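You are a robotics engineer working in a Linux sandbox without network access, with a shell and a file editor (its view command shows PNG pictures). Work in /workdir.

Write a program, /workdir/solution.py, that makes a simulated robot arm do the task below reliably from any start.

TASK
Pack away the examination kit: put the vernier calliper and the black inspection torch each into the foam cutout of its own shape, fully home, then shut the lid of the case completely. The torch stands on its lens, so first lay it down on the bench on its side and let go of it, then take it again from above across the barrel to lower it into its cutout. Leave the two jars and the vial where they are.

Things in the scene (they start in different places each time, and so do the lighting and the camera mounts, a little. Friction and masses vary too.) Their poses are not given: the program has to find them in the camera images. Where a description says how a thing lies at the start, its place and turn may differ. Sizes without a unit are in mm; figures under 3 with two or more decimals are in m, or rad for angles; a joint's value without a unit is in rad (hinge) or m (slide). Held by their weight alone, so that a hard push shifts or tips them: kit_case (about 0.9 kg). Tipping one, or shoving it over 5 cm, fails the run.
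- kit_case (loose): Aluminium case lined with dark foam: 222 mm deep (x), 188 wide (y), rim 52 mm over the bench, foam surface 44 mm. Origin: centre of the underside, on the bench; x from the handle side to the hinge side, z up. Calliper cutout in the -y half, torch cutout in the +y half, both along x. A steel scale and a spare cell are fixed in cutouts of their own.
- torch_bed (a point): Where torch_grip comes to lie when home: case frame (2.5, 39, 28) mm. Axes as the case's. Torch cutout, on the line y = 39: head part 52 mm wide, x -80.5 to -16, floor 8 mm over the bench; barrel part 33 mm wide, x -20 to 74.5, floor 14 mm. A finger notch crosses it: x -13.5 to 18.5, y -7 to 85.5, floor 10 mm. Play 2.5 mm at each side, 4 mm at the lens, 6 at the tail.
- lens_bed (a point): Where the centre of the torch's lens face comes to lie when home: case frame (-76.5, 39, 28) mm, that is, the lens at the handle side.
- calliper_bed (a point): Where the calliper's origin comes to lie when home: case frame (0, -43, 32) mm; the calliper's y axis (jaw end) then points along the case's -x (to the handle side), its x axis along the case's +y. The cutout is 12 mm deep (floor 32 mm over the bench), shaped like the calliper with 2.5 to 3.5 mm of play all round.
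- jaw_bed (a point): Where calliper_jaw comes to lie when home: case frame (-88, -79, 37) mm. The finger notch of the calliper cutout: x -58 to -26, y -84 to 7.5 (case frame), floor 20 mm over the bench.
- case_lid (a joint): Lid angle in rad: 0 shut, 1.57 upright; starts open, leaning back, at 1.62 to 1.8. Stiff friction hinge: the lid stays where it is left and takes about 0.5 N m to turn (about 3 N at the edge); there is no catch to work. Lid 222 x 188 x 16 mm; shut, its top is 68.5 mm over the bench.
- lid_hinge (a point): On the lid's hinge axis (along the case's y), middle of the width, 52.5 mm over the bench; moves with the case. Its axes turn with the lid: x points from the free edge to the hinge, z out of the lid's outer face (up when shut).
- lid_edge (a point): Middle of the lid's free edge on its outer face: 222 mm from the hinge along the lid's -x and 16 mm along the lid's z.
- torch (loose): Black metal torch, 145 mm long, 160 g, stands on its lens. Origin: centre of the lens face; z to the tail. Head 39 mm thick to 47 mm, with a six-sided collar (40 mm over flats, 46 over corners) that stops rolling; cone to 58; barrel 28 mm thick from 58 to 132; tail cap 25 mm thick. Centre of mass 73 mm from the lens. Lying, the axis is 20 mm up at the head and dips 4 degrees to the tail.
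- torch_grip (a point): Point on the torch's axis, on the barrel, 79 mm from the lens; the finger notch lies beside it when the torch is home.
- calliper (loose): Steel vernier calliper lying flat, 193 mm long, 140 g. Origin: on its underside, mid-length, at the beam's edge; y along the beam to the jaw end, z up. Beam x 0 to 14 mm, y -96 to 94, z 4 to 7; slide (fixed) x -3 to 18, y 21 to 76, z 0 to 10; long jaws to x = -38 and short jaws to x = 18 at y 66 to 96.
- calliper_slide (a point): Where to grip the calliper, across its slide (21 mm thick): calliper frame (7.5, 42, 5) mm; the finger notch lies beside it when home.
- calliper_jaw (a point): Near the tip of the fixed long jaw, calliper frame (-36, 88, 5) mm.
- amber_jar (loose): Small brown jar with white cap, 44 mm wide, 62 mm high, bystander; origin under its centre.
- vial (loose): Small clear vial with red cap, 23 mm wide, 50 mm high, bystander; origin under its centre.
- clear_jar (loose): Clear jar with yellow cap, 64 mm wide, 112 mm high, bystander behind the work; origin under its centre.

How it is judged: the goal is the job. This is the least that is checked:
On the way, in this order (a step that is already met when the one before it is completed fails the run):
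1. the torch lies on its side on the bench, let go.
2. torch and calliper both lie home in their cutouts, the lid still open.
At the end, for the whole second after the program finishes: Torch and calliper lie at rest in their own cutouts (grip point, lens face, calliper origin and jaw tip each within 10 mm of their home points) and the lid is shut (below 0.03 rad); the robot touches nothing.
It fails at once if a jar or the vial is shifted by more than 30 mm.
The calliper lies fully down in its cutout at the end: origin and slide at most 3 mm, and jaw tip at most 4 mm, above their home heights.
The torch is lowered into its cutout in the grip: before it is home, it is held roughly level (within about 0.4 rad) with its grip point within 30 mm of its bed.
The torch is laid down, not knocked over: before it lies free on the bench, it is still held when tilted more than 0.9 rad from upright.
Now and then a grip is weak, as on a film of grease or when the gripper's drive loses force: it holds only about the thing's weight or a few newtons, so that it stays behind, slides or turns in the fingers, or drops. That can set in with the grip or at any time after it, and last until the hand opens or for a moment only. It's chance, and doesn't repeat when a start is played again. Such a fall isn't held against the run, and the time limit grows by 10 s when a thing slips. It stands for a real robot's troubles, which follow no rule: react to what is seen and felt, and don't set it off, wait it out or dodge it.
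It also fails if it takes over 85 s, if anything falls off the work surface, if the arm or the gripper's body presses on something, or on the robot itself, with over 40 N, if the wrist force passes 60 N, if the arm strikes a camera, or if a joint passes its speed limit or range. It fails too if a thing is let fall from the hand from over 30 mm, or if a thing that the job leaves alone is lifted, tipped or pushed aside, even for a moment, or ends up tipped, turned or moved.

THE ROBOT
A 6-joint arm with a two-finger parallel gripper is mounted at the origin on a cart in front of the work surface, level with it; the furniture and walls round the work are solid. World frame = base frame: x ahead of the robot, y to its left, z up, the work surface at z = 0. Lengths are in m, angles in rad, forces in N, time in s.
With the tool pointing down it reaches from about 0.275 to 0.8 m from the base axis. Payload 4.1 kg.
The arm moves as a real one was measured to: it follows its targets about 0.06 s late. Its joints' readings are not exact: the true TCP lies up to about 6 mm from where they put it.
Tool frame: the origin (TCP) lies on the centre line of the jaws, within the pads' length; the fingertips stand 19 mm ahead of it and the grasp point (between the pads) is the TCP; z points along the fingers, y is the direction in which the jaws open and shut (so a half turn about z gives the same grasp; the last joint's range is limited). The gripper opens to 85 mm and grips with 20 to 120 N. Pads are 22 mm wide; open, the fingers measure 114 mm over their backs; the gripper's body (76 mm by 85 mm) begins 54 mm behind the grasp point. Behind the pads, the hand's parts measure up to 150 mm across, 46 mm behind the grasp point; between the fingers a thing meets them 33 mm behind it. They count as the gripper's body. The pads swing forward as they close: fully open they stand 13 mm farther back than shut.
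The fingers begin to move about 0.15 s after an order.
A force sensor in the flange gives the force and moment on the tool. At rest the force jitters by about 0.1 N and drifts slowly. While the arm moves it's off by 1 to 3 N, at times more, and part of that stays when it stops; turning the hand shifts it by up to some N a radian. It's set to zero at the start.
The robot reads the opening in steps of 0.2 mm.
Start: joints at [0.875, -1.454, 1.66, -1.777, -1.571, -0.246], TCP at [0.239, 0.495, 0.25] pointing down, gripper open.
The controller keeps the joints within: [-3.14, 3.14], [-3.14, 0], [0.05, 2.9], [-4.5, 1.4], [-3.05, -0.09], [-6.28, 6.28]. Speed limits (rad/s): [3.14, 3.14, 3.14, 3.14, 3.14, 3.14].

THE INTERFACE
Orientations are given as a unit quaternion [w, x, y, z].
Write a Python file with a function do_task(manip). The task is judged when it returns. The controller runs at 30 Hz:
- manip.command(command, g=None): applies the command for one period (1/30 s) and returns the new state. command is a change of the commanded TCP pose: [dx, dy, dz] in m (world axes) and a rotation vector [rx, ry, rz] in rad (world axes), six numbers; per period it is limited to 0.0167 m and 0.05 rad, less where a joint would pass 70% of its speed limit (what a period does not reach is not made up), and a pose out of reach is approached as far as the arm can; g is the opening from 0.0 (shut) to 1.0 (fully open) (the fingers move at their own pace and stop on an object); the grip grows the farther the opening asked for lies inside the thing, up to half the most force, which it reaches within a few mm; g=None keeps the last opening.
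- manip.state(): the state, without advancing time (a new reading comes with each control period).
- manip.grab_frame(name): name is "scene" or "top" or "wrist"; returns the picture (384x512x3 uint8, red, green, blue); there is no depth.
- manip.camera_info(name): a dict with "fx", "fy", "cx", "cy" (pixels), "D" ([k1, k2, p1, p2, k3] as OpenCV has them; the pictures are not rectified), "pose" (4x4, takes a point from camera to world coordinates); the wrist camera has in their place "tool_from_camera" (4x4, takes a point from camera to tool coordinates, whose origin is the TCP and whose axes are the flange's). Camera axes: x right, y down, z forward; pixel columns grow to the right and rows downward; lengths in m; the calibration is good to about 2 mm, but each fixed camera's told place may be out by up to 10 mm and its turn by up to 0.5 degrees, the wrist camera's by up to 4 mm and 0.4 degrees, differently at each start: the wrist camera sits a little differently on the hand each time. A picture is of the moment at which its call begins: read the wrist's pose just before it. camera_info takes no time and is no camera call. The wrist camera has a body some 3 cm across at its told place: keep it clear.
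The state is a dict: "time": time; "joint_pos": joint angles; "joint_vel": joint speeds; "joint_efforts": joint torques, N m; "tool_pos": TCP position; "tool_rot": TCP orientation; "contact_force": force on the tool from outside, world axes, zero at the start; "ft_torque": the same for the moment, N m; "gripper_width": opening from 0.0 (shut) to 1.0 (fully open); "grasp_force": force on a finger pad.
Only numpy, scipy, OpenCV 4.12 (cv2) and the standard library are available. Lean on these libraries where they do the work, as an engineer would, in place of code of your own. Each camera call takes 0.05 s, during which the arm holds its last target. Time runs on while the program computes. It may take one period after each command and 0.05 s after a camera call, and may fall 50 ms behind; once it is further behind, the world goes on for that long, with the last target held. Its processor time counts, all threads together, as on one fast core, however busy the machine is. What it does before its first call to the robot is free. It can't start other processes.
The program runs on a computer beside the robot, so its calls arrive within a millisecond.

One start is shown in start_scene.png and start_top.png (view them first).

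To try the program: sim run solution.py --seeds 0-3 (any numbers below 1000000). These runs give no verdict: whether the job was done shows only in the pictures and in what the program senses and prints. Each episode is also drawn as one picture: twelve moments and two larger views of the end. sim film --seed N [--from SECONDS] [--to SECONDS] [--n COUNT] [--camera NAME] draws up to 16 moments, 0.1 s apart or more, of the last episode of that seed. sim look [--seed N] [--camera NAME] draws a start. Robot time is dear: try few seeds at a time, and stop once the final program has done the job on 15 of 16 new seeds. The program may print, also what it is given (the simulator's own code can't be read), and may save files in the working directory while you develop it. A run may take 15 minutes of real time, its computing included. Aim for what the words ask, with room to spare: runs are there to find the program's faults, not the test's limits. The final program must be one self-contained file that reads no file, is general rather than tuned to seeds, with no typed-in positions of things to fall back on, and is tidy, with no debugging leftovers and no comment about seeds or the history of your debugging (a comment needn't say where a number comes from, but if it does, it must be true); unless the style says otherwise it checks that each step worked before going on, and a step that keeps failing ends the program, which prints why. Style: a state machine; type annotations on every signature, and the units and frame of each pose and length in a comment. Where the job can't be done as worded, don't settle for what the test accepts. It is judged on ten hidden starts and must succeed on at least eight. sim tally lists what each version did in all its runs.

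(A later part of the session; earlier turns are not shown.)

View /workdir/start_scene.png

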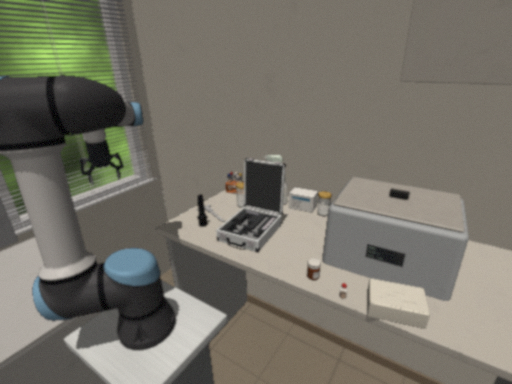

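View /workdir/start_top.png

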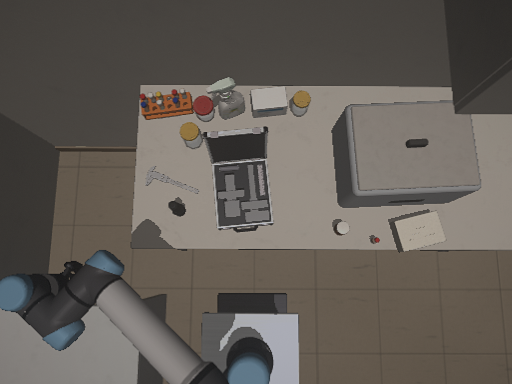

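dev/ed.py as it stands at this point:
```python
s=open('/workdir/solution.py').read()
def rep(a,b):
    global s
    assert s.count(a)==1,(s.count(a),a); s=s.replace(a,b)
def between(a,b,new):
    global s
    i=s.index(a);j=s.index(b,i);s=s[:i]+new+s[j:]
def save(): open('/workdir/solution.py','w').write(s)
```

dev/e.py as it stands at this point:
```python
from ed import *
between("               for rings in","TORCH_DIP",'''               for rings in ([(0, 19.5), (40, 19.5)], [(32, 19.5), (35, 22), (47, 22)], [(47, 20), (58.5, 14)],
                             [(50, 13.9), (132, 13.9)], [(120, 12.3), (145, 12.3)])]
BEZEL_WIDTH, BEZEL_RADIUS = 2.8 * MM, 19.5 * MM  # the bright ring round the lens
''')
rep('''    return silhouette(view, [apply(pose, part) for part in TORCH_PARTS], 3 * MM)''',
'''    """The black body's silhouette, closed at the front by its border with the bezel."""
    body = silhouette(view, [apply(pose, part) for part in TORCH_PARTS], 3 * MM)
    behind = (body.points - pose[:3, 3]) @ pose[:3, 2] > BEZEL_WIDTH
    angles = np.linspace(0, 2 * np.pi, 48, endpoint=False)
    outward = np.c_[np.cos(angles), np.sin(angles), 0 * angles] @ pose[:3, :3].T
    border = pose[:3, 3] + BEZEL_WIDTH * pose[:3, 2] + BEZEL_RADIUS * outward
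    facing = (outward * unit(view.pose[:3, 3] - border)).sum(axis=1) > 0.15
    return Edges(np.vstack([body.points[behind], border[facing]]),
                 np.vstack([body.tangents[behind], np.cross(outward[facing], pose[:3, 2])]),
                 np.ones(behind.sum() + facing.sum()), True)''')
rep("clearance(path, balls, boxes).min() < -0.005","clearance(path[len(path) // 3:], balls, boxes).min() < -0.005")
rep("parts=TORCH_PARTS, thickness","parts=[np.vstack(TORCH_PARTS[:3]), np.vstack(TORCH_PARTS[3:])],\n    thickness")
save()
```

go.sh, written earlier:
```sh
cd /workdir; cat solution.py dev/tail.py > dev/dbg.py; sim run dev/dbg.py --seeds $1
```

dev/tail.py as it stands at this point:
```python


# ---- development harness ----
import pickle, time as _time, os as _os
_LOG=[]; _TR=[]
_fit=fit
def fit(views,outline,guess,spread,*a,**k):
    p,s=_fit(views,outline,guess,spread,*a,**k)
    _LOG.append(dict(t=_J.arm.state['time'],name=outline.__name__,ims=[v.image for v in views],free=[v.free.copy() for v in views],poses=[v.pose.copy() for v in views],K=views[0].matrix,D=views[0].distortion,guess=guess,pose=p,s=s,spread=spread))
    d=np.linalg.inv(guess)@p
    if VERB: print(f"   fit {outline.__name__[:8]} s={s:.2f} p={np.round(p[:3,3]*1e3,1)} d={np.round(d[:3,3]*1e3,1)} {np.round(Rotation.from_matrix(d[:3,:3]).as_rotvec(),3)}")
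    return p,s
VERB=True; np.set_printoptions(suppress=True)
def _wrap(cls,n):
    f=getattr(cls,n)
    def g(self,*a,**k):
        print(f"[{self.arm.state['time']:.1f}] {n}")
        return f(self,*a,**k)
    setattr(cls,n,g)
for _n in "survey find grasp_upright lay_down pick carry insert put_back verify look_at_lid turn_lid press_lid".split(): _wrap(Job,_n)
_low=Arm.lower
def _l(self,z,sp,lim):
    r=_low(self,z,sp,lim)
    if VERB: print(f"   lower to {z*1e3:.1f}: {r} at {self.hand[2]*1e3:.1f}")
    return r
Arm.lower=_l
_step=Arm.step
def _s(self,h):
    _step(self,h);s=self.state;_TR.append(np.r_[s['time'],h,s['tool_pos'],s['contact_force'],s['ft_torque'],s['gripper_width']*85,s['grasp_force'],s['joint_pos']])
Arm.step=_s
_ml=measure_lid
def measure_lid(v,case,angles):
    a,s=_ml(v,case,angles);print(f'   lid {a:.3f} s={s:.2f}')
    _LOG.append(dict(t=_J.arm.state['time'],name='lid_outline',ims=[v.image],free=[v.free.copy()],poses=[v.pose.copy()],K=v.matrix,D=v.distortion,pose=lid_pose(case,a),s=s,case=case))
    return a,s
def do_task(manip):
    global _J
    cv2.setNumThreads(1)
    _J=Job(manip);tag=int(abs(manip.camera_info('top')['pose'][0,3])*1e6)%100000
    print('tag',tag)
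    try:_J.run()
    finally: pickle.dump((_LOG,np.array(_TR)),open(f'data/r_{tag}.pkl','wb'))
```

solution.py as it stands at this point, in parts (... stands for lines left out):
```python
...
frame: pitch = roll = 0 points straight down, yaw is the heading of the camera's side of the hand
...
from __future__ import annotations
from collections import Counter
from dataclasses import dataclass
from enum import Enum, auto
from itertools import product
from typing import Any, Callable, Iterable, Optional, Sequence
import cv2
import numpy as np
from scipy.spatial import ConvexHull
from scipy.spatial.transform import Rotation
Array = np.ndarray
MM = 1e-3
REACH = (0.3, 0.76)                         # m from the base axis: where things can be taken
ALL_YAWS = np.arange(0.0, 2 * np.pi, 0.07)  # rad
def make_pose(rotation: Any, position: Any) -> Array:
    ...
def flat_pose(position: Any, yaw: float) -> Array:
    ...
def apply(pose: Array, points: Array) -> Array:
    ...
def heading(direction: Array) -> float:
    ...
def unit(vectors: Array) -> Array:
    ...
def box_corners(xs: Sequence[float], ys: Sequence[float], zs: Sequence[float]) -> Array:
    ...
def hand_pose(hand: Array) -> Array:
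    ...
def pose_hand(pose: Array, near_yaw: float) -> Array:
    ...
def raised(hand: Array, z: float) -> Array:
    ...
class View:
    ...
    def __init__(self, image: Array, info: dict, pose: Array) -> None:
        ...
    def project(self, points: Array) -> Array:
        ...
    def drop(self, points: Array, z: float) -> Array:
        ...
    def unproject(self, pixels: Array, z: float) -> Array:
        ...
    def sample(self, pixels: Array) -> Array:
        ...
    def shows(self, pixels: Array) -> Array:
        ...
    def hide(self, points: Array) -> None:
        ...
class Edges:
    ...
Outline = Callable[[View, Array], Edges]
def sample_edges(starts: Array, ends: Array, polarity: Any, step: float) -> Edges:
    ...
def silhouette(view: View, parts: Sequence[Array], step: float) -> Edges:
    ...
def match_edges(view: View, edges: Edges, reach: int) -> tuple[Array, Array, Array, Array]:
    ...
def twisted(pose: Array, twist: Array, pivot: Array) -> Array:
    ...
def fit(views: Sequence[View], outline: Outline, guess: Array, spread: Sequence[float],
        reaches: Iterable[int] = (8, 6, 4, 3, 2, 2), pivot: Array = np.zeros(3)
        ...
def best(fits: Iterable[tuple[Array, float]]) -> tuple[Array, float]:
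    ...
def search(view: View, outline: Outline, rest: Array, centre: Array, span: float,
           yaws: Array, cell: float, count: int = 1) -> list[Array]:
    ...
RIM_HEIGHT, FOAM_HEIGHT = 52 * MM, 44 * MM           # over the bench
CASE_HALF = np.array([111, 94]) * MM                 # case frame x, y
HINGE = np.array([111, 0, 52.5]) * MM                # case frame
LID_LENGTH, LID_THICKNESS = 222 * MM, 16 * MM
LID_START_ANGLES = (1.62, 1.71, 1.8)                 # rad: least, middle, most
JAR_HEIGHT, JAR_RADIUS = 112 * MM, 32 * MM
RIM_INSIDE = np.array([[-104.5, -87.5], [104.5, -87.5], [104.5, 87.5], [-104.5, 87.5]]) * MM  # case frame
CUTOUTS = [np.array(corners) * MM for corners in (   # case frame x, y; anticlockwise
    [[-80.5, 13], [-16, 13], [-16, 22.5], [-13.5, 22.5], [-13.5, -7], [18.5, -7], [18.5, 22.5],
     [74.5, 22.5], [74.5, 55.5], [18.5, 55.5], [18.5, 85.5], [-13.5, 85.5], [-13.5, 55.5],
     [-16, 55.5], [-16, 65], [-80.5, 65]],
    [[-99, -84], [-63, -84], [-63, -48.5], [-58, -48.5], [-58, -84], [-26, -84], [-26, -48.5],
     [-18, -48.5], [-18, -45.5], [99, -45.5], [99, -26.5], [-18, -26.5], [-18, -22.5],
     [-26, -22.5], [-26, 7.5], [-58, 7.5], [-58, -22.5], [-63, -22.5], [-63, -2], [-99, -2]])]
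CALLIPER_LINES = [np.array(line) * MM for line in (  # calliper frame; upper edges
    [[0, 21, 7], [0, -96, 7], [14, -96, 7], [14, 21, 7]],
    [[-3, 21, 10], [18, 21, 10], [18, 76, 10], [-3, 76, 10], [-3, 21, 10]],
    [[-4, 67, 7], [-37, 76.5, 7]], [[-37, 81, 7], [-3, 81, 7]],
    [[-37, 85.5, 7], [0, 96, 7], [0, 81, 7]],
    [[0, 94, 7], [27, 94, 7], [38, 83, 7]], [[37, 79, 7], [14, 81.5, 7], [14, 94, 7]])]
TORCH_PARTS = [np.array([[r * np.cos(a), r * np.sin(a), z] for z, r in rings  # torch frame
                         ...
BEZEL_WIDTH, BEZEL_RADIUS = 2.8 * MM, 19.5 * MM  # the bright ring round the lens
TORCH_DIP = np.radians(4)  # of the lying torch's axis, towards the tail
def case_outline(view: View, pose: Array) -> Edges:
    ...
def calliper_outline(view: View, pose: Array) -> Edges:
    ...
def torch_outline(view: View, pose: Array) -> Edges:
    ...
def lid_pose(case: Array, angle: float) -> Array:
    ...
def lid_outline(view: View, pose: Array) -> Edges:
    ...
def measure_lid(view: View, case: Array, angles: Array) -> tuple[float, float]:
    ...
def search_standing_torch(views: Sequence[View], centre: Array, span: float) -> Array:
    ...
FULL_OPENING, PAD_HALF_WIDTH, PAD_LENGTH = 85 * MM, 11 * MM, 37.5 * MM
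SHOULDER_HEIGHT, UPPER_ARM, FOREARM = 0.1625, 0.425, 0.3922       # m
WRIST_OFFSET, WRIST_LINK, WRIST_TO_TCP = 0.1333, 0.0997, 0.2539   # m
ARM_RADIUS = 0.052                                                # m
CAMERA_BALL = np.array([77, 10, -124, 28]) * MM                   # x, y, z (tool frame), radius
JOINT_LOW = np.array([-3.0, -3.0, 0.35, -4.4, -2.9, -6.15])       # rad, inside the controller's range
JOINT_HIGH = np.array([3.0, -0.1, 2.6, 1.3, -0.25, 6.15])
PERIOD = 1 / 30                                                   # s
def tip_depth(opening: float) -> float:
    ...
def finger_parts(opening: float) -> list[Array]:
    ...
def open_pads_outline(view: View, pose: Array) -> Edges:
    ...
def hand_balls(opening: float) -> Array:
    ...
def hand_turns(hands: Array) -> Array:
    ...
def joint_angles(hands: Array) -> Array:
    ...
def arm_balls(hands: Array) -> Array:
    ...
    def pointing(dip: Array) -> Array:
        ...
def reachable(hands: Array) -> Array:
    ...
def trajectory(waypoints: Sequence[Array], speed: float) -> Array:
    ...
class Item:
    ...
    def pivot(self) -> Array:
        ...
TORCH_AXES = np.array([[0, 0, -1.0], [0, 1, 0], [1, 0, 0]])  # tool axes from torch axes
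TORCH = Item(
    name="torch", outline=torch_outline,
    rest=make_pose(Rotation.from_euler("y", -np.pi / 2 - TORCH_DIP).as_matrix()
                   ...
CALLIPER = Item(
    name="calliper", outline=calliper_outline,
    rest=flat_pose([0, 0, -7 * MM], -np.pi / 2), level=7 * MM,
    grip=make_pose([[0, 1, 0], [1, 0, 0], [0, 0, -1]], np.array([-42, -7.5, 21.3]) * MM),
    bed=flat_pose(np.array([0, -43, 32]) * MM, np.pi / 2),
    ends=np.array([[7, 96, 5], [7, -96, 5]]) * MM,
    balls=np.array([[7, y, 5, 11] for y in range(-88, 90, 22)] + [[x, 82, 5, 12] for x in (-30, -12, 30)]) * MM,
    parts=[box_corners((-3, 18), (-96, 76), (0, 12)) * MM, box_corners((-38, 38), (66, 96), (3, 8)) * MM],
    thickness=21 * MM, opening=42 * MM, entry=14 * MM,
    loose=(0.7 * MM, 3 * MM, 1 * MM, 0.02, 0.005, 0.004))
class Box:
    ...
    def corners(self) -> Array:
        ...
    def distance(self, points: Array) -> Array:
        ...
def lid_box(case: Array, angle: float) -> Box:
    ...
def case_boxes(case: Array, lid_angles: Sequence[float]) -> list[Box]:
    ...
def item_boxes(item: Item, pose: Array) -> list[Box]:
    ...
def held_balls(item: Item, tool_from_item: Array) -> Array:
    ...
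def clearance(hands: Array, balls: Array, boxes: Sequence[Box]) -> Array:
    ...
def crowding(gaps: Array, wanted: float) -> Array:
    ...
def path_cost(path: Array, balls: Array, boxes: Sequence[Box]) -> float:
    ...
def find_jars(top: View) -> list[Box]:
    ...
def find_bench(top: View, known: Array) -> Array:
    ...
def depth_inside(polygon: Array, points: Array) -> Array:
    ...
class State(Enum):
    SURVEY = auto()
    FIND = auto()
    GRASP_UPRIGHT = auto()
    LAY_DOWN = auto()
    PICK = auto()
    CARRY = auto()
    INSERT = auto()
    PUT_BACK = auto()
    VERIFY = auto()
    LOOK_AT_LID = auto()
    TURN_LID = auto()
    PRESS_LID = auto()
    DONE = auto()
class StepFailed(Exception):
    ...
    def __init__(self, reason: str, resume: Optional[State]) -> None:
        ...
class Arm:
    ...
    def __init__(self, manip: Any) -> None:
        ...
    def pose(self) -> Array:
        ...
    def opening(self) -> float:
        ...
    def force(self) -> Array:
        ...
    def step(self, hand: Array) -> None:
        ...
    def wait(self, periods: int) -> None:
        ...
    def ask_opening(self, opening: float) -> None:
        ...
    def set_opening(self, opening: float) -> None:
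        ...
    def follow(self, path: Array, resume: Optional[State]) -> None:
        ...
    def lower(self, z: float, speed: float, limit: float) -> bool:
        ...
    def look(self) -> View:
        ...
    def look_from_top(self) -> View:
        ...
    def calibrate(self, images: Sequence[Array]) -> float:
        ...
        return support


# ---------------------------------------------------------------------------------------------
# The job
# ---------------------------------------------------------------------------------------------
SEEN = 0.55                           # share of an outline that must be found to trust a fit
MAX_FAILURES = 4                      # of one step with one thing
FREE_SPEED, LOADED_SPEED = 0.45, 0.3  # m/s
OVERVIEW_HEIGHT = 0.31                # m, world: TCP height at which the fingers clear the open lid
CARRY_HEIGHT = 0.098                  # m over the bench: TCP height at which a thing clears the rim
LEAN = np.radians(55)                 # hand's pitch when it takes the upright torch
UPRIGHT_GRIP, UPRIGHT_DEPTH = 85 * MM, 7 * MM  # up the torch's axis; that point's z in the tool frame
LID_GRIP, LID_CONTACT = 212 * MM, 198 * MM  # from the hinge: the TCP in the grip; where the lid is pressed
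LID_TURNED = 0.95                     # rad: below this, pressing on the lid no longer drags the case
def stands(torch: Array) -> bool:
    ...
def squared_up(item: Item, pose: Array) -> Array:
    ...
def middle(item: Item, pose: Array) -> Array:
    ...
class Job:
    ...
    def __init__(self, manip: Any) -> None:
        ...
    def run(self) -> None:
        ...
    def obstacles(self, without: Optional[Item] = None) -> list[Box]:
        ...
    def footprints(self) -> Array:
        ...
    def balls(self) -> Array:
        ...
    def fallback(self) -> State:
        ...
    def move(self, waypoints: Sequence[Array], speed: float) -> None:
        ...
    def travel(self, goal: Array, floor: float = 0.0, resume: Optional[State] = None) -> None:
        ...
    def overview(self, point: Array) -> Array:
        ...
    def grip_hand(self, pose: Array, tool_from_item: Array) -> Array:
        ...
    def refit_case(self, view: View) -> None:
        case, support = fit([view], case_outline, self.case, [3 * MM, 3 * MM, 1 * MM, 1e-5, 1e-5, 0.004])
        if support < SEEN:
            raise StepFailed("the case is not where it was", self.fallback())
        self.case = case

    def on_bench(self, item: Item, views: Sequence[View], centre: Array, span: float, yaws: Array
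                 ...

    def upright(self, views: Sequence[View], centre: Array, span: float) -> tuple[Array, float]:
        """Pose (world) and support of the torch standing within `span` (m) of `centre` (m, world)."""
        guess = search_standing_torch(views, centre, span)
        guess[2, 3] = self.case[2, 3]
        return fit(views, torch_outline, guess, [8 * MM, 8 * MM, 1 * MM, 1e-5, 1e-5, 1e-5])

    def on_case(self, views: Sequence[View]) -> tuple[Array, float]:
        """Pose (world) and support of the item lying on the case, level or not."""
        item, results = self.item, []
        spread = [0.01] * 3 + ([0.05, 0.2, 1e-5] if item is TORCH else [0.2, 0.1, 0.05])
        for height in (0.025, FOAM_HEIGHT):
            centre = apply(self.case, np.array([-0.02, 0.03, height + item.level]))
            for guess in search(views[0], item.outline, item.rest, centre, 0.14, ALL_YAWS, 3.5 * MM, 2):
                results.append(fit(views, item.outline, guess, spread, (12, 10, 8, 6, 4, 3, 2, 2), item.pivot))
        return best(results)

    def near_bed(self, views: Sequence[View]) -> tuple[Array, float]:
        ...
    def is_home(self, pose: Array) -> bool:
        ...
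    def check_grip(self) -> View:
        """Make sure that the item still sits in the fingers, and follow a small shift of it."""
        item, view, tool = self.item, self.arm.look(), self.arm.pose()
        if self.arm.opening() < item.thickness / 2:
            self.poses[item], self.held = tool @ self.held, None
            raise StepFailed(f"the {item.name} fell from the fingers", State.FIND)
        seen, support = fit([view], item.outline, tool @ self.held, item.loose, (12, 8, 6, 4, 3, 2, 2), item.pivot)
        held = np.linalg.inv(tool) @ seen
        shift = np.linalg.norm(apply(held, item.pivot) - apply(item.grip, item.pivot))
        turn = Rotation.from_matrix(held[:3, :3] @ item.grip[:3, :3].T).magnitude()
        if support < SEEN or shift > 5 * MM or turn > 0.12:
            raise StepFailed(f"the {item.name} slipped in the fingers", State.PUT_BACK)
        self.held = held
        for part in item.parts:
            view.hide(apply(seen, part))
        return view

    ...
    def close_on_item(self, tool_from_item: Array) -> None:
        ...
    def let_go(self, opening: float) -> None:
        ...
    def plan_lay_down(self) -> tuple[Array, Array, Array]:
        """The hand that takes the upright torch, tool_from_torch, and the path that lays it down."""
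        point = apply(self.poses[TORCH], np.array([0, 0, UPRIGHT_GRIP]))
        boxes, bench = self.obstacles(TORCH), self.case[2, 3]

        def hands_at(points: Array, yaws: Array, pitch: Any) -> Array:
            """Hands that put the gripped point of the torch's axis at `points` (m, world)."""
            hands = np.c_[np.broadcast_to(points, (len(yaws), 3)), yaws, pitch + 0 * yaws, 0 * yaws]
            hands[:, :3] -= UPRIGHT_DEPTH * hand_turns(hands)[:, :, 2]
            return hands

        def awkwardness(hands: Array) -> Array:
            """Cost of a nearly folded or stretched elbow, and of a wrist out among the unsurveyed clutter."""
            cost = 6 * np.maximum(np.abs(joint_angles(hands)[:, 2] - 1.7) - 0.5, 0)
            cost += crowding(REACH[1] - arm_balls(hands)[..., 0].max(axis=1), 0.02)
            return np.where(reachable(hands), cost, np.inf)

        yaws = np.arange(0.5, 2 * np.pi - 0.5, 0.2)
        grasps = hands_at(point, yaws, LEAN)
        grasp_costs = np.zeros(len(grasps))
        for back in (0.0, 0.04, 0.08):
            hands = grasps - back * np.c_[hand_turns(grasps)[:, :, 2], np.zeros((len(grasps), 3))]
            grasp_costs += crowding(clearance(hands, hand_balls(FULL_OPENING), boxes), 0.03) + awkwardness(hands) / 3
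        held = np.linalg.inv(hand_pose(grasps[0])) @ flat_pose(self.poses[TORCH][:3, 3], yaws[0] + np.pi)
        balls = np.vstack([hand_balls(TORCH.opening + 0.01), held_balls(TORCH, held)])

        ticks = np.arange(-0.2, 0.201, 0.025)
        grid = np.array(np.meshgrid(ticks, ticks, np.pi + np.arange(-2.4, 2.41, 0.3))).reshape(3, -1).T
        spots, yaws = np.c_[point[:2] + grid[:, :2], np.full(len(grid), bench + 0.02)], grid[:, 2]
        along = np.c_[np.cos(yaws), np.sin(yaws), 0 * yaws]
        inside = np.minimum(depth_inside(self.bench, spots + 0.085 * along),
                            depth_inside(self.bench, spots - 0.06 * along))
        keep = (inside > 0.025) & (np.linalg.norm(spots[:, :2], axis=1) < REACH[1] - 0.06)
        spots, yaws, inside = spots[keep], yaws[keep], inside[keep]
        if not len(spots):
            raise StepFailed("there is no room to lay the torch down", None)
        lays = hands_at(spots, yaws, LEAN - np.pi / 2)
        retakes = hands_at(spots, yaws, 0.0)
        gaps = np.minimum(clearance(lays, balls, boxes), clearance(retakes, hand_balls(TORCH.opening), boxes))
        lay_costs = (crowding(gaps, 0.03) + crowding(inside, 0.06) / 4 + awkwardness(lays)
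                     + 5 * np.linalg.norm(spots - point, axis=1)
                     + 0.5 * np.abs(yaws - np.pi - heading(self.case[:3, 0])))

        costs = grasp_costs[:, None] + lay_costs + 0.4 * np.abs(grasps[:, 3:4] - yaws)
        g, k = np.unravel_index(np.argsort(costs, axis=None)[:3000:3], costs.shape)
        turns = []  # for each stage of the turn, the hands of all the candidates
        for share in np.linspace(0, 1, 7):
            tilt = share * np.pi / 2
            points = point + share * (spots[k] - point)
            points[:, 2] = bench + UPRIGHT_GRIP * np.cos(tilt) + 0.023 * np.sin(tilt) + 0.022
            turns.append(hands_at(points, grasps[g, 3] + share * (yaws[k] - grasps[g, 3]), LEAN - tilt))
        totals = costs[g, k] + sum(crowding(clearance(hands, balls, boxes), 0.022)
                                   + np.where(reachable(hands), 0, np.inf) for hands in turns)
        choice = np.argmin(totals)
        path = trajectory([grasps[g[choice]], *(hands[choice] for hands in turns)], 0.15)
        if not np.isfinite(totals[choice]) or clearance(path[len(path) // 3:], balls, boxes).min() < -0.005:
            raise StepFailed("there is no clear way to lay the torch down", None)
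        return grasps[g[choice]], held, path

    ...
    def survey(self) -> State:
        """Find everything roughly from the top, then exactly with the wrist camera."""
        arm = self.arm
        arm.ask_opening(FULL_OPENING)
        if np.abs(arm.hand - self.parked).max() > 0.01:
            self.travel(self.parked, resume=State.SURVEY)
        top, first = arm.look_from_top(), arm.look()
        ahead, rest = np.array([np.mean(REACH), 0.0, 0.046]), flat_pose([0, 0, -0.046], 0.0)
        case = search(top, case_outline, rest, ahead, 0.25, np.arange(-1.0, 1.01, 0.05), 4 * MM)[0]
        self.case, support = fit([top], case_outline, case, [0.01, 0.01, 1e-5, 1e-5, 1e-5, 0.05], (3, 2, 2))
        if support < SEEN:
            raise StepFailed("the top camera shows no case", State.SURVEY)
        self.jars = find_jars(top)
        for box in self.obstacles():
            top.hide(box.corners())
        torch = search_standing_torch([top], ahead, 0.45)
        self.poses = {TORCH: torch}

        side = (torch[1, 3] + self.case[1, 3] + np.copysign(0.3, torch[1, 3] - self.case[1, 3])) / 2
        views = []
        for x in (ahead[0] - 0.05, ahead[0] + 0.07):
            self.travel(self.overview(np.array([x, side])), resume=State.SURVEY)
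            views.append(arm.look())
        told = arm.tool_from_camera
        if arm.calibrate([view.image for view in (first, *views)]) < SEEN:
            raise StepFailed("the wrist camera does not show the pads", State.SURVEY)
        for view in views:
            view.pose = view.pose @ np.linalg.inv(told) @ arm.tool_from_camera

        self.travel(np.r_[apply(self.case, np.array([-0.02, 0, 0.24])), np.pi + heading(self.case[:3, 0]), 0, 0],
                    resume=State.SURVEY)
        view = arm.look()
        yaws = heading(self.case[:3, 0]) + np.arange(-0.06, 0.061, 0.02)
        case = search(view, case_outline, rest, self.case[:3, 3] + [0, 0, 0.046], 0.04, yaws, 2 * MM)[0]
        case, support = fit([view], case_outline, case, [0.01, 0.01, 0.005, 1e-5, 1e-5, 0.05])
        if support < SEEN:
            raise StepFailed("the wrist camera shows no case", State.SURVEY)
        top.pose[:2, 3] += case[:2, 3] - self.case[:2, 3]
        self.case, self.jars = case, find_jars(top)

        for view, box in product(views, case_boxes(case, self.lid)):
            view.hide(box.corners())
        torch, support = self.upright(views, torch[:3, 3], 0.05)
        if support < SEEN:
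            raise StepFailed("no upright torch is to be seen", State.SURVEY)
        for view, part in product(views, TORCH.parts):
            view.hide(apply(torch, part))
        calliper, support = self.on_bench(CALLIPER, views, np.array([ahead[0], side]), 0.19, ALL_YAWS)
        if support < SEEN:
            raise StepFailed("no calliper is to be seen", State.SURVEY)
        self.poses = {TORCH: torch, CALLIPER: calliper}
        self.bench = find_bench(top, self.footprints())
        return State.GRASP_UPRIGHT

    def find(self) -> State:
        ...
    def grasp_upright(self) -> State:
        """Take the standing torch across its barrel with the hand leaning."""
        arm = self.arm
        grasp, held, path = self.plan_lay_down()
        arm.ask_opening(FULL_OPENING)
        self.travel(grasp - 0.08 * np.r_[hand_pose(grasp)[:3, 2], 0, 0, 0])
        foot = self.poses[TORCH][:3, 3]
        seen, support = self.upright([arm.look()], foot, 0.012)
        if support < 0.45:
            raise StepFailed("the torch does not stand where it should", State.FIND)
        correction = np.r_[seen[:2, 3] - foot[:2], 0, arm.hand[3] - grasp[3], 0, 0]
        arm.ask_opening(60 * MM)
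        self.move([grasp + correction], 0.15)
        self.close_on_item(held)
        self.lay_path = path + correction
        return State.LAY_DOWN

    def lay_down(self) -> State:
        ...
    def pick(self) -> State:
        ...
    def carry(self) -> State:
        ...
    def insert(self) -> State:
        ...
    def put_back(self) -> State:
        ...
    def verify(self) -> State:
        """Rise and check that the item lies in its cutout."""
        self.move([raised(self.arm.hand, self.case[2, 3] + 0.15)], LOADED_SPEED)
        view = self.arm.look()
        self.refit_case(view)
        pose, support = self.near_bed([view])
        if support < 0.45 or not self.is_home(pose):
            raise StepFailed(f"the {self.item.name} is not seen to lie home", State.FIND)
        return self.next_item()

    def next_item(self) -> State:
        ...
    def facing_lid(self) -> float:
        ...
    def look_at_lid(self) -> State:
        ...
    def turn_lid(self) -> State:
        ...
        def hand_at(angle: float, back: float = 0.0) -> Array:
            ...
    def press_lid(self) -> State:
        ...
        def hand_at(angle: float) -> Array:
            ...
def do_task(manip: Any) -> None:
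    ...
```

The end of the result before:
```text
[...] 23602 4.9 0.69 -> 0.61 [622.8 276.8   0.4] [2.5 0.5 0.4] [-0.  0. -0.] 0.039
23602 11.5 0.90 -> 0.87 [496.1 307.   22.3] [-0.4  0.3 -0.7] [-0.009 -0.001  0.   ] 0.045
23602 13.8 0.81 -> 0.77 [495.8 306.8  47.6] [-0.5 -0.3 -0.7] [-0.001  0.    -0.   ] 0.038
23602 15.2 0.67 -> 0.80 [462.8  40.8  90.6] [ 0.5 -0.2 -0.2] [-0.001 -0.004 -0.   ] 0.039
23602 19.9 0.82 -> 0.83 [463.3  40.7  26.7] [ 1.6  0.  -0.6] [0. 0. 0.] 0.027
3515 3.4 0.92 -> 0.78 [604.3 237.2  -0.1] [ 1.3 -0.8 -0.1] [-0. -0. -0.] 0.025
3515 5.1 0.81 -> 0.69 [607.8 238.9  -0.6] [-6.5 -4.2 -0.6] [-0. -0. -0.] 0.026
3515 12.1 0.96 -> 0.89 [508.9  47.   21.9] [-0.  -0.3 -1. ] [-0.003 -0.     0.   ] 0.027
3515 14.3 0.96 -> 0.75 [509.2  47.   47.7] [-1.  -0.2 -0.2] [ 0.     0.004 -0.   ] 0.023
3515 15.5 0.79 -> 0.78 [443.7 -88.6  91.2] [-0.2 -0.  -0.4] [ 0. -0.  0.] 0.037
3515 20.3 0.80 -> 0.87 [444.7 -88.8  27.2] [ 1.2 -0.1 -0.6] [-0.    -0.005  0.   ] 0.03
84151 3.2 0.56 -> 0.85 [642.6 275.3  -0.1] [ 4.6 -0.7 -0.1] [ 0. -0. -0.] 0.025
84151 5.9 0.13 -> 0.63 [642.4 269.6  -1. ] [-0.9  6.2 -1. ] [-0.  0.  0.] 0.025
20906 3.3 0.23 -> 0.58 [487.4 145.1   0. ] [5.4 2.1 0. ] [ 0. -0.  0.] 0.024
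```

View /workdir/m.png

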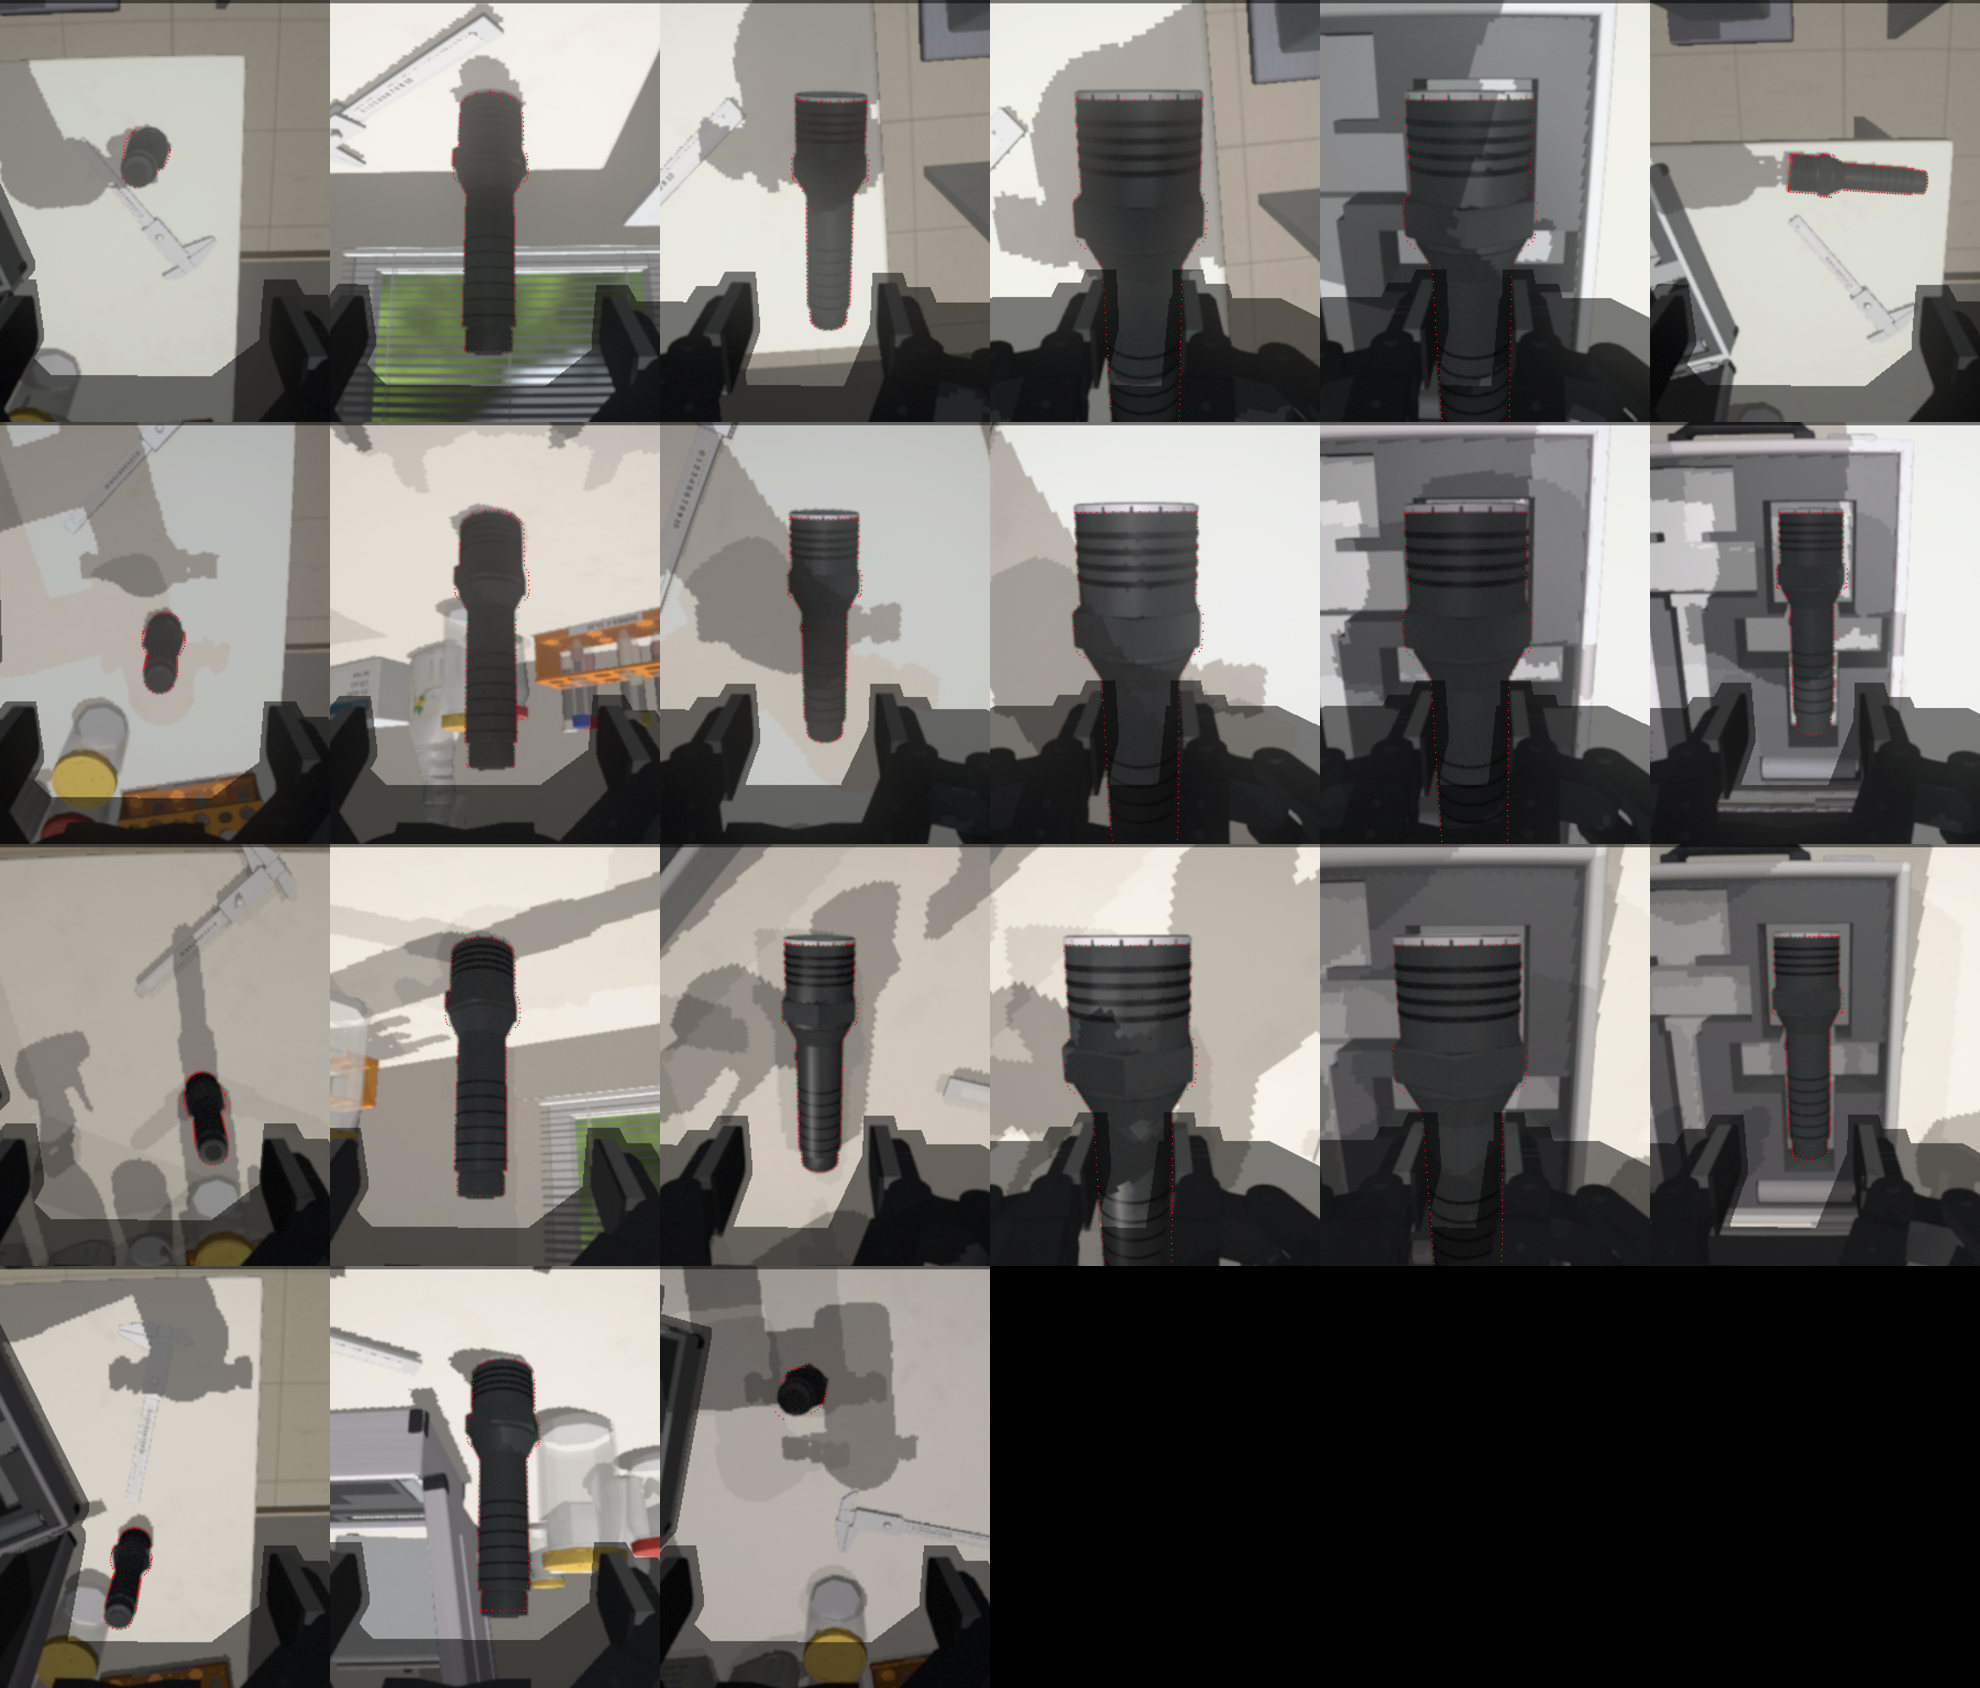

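```bash
cd /workdir; cat > dev/e.py <<'E'
from ed import *
between("        guess = search_standing_torch(views, centre, span)","    def on_case",'''        spots = search_standing_torch(views, centre, span)[:2, 3], centre[:2]
        return best(fit(views, torch_outline, flat_pose([*spot, self.case[2, 3]], 0.0),
                        [5 * MM, 5 * MM, 1 * MM, 1e-5, 1e-5, 1e-5], (12, 8, 6, 4, 3, 2)) for spot in spots)

''')
rep("(inside > 0.025)","(inside > 0.035)")
rep("crowding(inside, 0.06) / 4","crowding(inside, 0.065) / 2")
rep('''        if support < SEEN:
            raise StepFailed("no upright''','''        if support < GLIMPSED:
            raise StepFailed("no upright''')
rep("        if support < 0.45:\n","        if support < GLIMPSED:\n")
rep("if support < 0.45 or not","if support < GLIMPSED or not")
rep("if support < SEEN or shift","if support < GLIMPSED or shift")
rep("MAX_FAILURES = 4 ","GLIMPSED = 0.45                       # the same, where the thing's place is already known\nMAX_FAILURES = 4 ")
save()
s=open('dev/tail.py').read()
s=s.replace("if VERB: print(f\"   fit","if VERB and (s>.5 or outline.__name__[0]!='c' and len(views)==1): print(f\"   fit")
open('dev/tail.py','w').write(s)
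E
python3 dev/e.py; sh dev/go.sh 38,7
```

```text
seed 38: ran (39.54 s, 0.81 s of it while the program computed)
  peaks (forces smoothed over 0.04 s; joint_speed as a share of its limit): {'wrist_N': 4.9, 'joint_speed': 0.57}
  printed:
    tag 6627
    [0.0] survey
       fit case_out s=0.91 p=[519.8  47.5   0. ] d=[-2.3  0.2  0. ] [ 0.   -0.   -0.01]
       fit open_pad s=0.91 p=[-1.9  0.9 -0.8] d=[-1.9  0.9 -0.8] [-0.    -0.     0.003]
       fit case_out s=0.85 p=[511.2  43.    0.5] d=[-0.7 -0.3  0.5] [ 0.     0.    -0.003]
       fit torch_ou s=0.65 p=[447.4 312.2   0.4] d=[-4.   0.9 -0.1] [-0. -0.  0.]
       fit torch_ou s=0.64 p=[447.5 312.7   0.4] d=[-10.5  -5.3  -0.1] [-0. -0.  0.]
       fit calliper s=0.76 p=[512.4 301.4   0.1] d=[-0.2 -0.  -0.4] [ 0.    -0.    -0.006]
       fit calliper s=0.76 p=[512.4 301.4   0.1] d=[-0.2 -0.  -0.4] [ 0.    -0.    -0.006]
    [4.0] grasp_upright
       fit torch_ou s=0.73 p=[446.8 314.8   0.3] d=[-6.6  2.6 -0.2] [-0.  0.  0.]
       fit torch_ou s=0.72 p=[446.6 314.9   0.4] d=[-0.8  2.7 -0.1] [-0.  0.  0.]
    [7.8] lay_down
       lower to 34.8: False at 34.8
       lower to 21.8: True at 30.5
    [12.6] pick
       fit torch_ou s=0.81 p=[662.1 340.4  23.2] d=[-0.6 -0.5 -0.5] [-0. -0. -0.]
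       fit torch_ou s=0.41 p=[676.2 353.   22.7] d=[-0.4 -4.7  3.6] [-0.041 -0.    -0.   ]
       lower to 25.2: False at 25.2
       fit torch_ou s=0.77 p=[662.7 341.   48.6] d=[-0.5  0.  -0.9] [0.    0.005 0.   ]
    [15.9] carry
    [19.6] insert
       fit torch_ou s=0.66 p=[427.4  57.   90.2] d=[ 0.7 -0.4  0.1] [-0.001 -0.006 -0.   ]
       fit case_out s=0.82 p=[512.3  42.6   0.6] d=[ 0.9 -0.7  0.1] [-0. -0. -0.]
       lower to 39.2: False at 39.2
       lower to 33.2: True at 35.9
    [23.5] verify
       fit case_out s=0.90 p=[511.9  42.7   0.4] d=[-0.3  0.2 -0.3] [ 0. -0. -0.]
       fit torch_ou s=0.80 p=[428.2  57.3  28.1] d=[0.3 0.2 0.1] [-0.     0.001 -0.   ]
    [24.3] pick
       fit calliper s=0.86 p=[513.1 303.3   0.6] d=[-0.8  1.   0.2] [-0.     0.     0.008]
       lower to 21.9: False at 21.9
       fit calliper s=0.90 p=[513.3 303.4  25.8] d=[0.  0.3 0.3] [-0.001 -0.     0.   ]
    [28.9] carry
    [32.4] insert
       fit calliper s=0.83 p=[524.7   1.6  77.3] d=[0.  0.1 0.1] [-0.001 -0.     0.   ]
       fit case_out s=0.74 p=[511.2  43.1   0.3] d=[-0.6  0.6 -0.1] [-0.    -0.     0.001]
       lower to 56.2: False at 56.2
       lower to 50.2: True at 54.0
    [34.7] verify
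       fit case_out s=0.80 p=[511.   43.2   0.6] d=[-0.2  0.1  0.3] [ 0.    -0.    -0.001]
       fit calliper s=0.89 p=[523.8   2.8  31.7] d=[ 0.6 -0.  -0.9] [ 0.002 -0.003  0.004]
    [35.5] look_at_lid
       lid 1.455 s=0.31
    36.7 s, LOOK_AT_LID: the lid's edge is not to be seen
    [36.7] look_at_lid
       lid 1.455 s=0.32
    37.2 s, LOOK_AT_LID: the lid's edge is not to be seen
    [37.2] look_at_lid
       lid 1.455 s=0.32
    37.7 s, LOOK_AT_LID: the lid's edge is not to be seen
    [37.7] look_at_lid
       lid 1.455 s=0.31
    38.2 s, LOOK_AT_LID: the lid's edge is not to be seen
    Giving up in LOOK_AT_LID: the lid's edge is not to be seen
seed 7: ran (35.54 s, 1.27 s of it while the program computed)
  peaks (forces smoothed over 0.04 s; joint_speed as a share of its limit): {'wrist_N': 5.52, 'joint_speed': 0.57}
  printed:
    tag 20906
    [0.0] survey
       fit case_out s=0.96 p=[515.  -81.6   0. ] d=[ 1.4 -1.2  0. ] [ 0.    -0.    -0.002]
       fit open_pad s=0.96 p=[-0.2 -0.9 -0.7] d=[-0.2 -0.9 -0.7] [ 0.    -0.    -0.001]
       fit case_out s=0.92 p=[512.1 -78.5   0.1] d=[-1.2  0.9  0.1] [ 0.    -0.    -0.003]
       fit torch_ou s=0.67 p=[483.7 148.7  -0. ] d=[-0.9  1.3 -0.1] [-0. -0. -0.]
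       fit torch_ou s=0.56 p=[484.6 148.3  -0. ] d=[-3.4  4.3 -0.1] [-0. -0. -0.]
       fit calliper s=0.82 p=[654.1 270.3   0.1] d=[-1.9  1.6  0. ] [-0.     0.    -0.041]
       fit calliper s=0.82 p=[654.  270.1   0.2] d=[-1.1 -1.7  0.1] [-0.     0.     0.028]
    [4.1] grasp_upright
       fit torch_ou s=0.64 p=[485.  146.9   0.3] d=[-4.7  2.2  0.3] [-0.  0. -0.]
       fit torch_ou s=0.65 p=[484.8 147.2   0.4] d=[ 1.1 -1.5  0.3] [-0.  0. -0.]
    [8.3] lay_down
       lower to 34.1: False at 34.1
       lower to 21.1: True at 27.1
    [12.8] pick
       fit torch_ou s=0.86 p=[428.3 207.4  22.5] d=[-0.4  1.5  0.1] [ 0.016 -0.     0.   ]
       fit torch_ou s=0.38 p=[447.4 186.2  21.9] d=[0.1 1.6 1.8] [0.021 0.    0.   ]
       lower to 24.5: False at 24.5
       fit torch_ou s=0.80 p=[427.8 207.6  47.6] d=[-0.2 -0.2 -0.5] [ 0.     0.001 -0.   ]
    [15.9] carry
    [17.2] insert
       fit torch_ou s=0.76 p=[450.5 -20.1  90.6] d=[-0.  -0.2 -0. ] [-0. -0. -0.]
       fit case_out s=0.77 p=[512.3 -79.3   0.4] d=[ 0.5 -0.8  0.4] [ 0.    -0.    -0.001]
       lower to 38.8: False at 38.8
       lower to 32.8: True at 35.7
    [21.0] verify
       fit case_out s=0.82 p=[512.3 -79.1   0.2] d=[-0.1  0.2 -0.2] [ 0.    -0.    -0.001]
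       fit torch_ou s=0.79 p=[451.1 -20.4  27.2] d=[0.9 0.  0.2] [-0.002 -0.001  0.   ]
    [21.8] pick
       fit calliper s=0.80 p=[653.  269.6   0.1] d=[ 0.1 -0.  -0.1] [ 0.    -0.    -0.009]
       lower to 21.4: False at 21.4
       fit calliper s=0.85 p=[652.7 268.7  25.5] d=[-0.   0.8  0.5] [-0.004 -0.001 -0.002]
    [25.7] carry
    [28.4] insert
       fit calliper s=0.74 p=[ 500.  -120.4   76.9] d=[ 0.2  0.  -0.1] [ 0.003 -0.    -0.001]
       fit case_out s=0.77 p=[511.6 -78.2   0. ] d=[-0.9  0.7 -0.1] [-0. -0. -0.]
       lower to 56.0: False at 56.0
       lower to 50.0: True at 53.4
    [30.7] verify
       fit case_out s=0.86 p=[511.7 -77.9   0.1] d=[0.  0.2 0. ] [ 0. -0.  0.]
       fit calliper s=0.84 p=[ 498.9 -119.6   32.9] d=[-0.6  0.5  0.9] [-0.002 -0.001 -0.008]
    [31.5] look_at_lid
       lid 1.460 s=0.34
    32.7 s, LOOK_AT_LID: the lid's edge is not to be seen
    [32.7] look_at_lid
       lid 1.460 s=0.34
    33.2 s, LOOK_AT_LID: the lid's edge is not to be seen
    [33.2] look_at_lid
       lid 1.460 s=0.34
    33.7 s, LOOK_AT_LID: the lid's edge is not to be seen
    [33.7] look_at_lid
       lid 1.460 s=0.34
    34.2 s, LOOK_AT_LID: the lid's edge is not to be seen
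    Giving up in LOOK_AT_LID: the lid's edge is not to be seen
seed 7 drawn, picture: /workdir/pics/film_14_7.png
seed 38 drawn, picture: /workdir/pics/film_14_38.png
2 run
```

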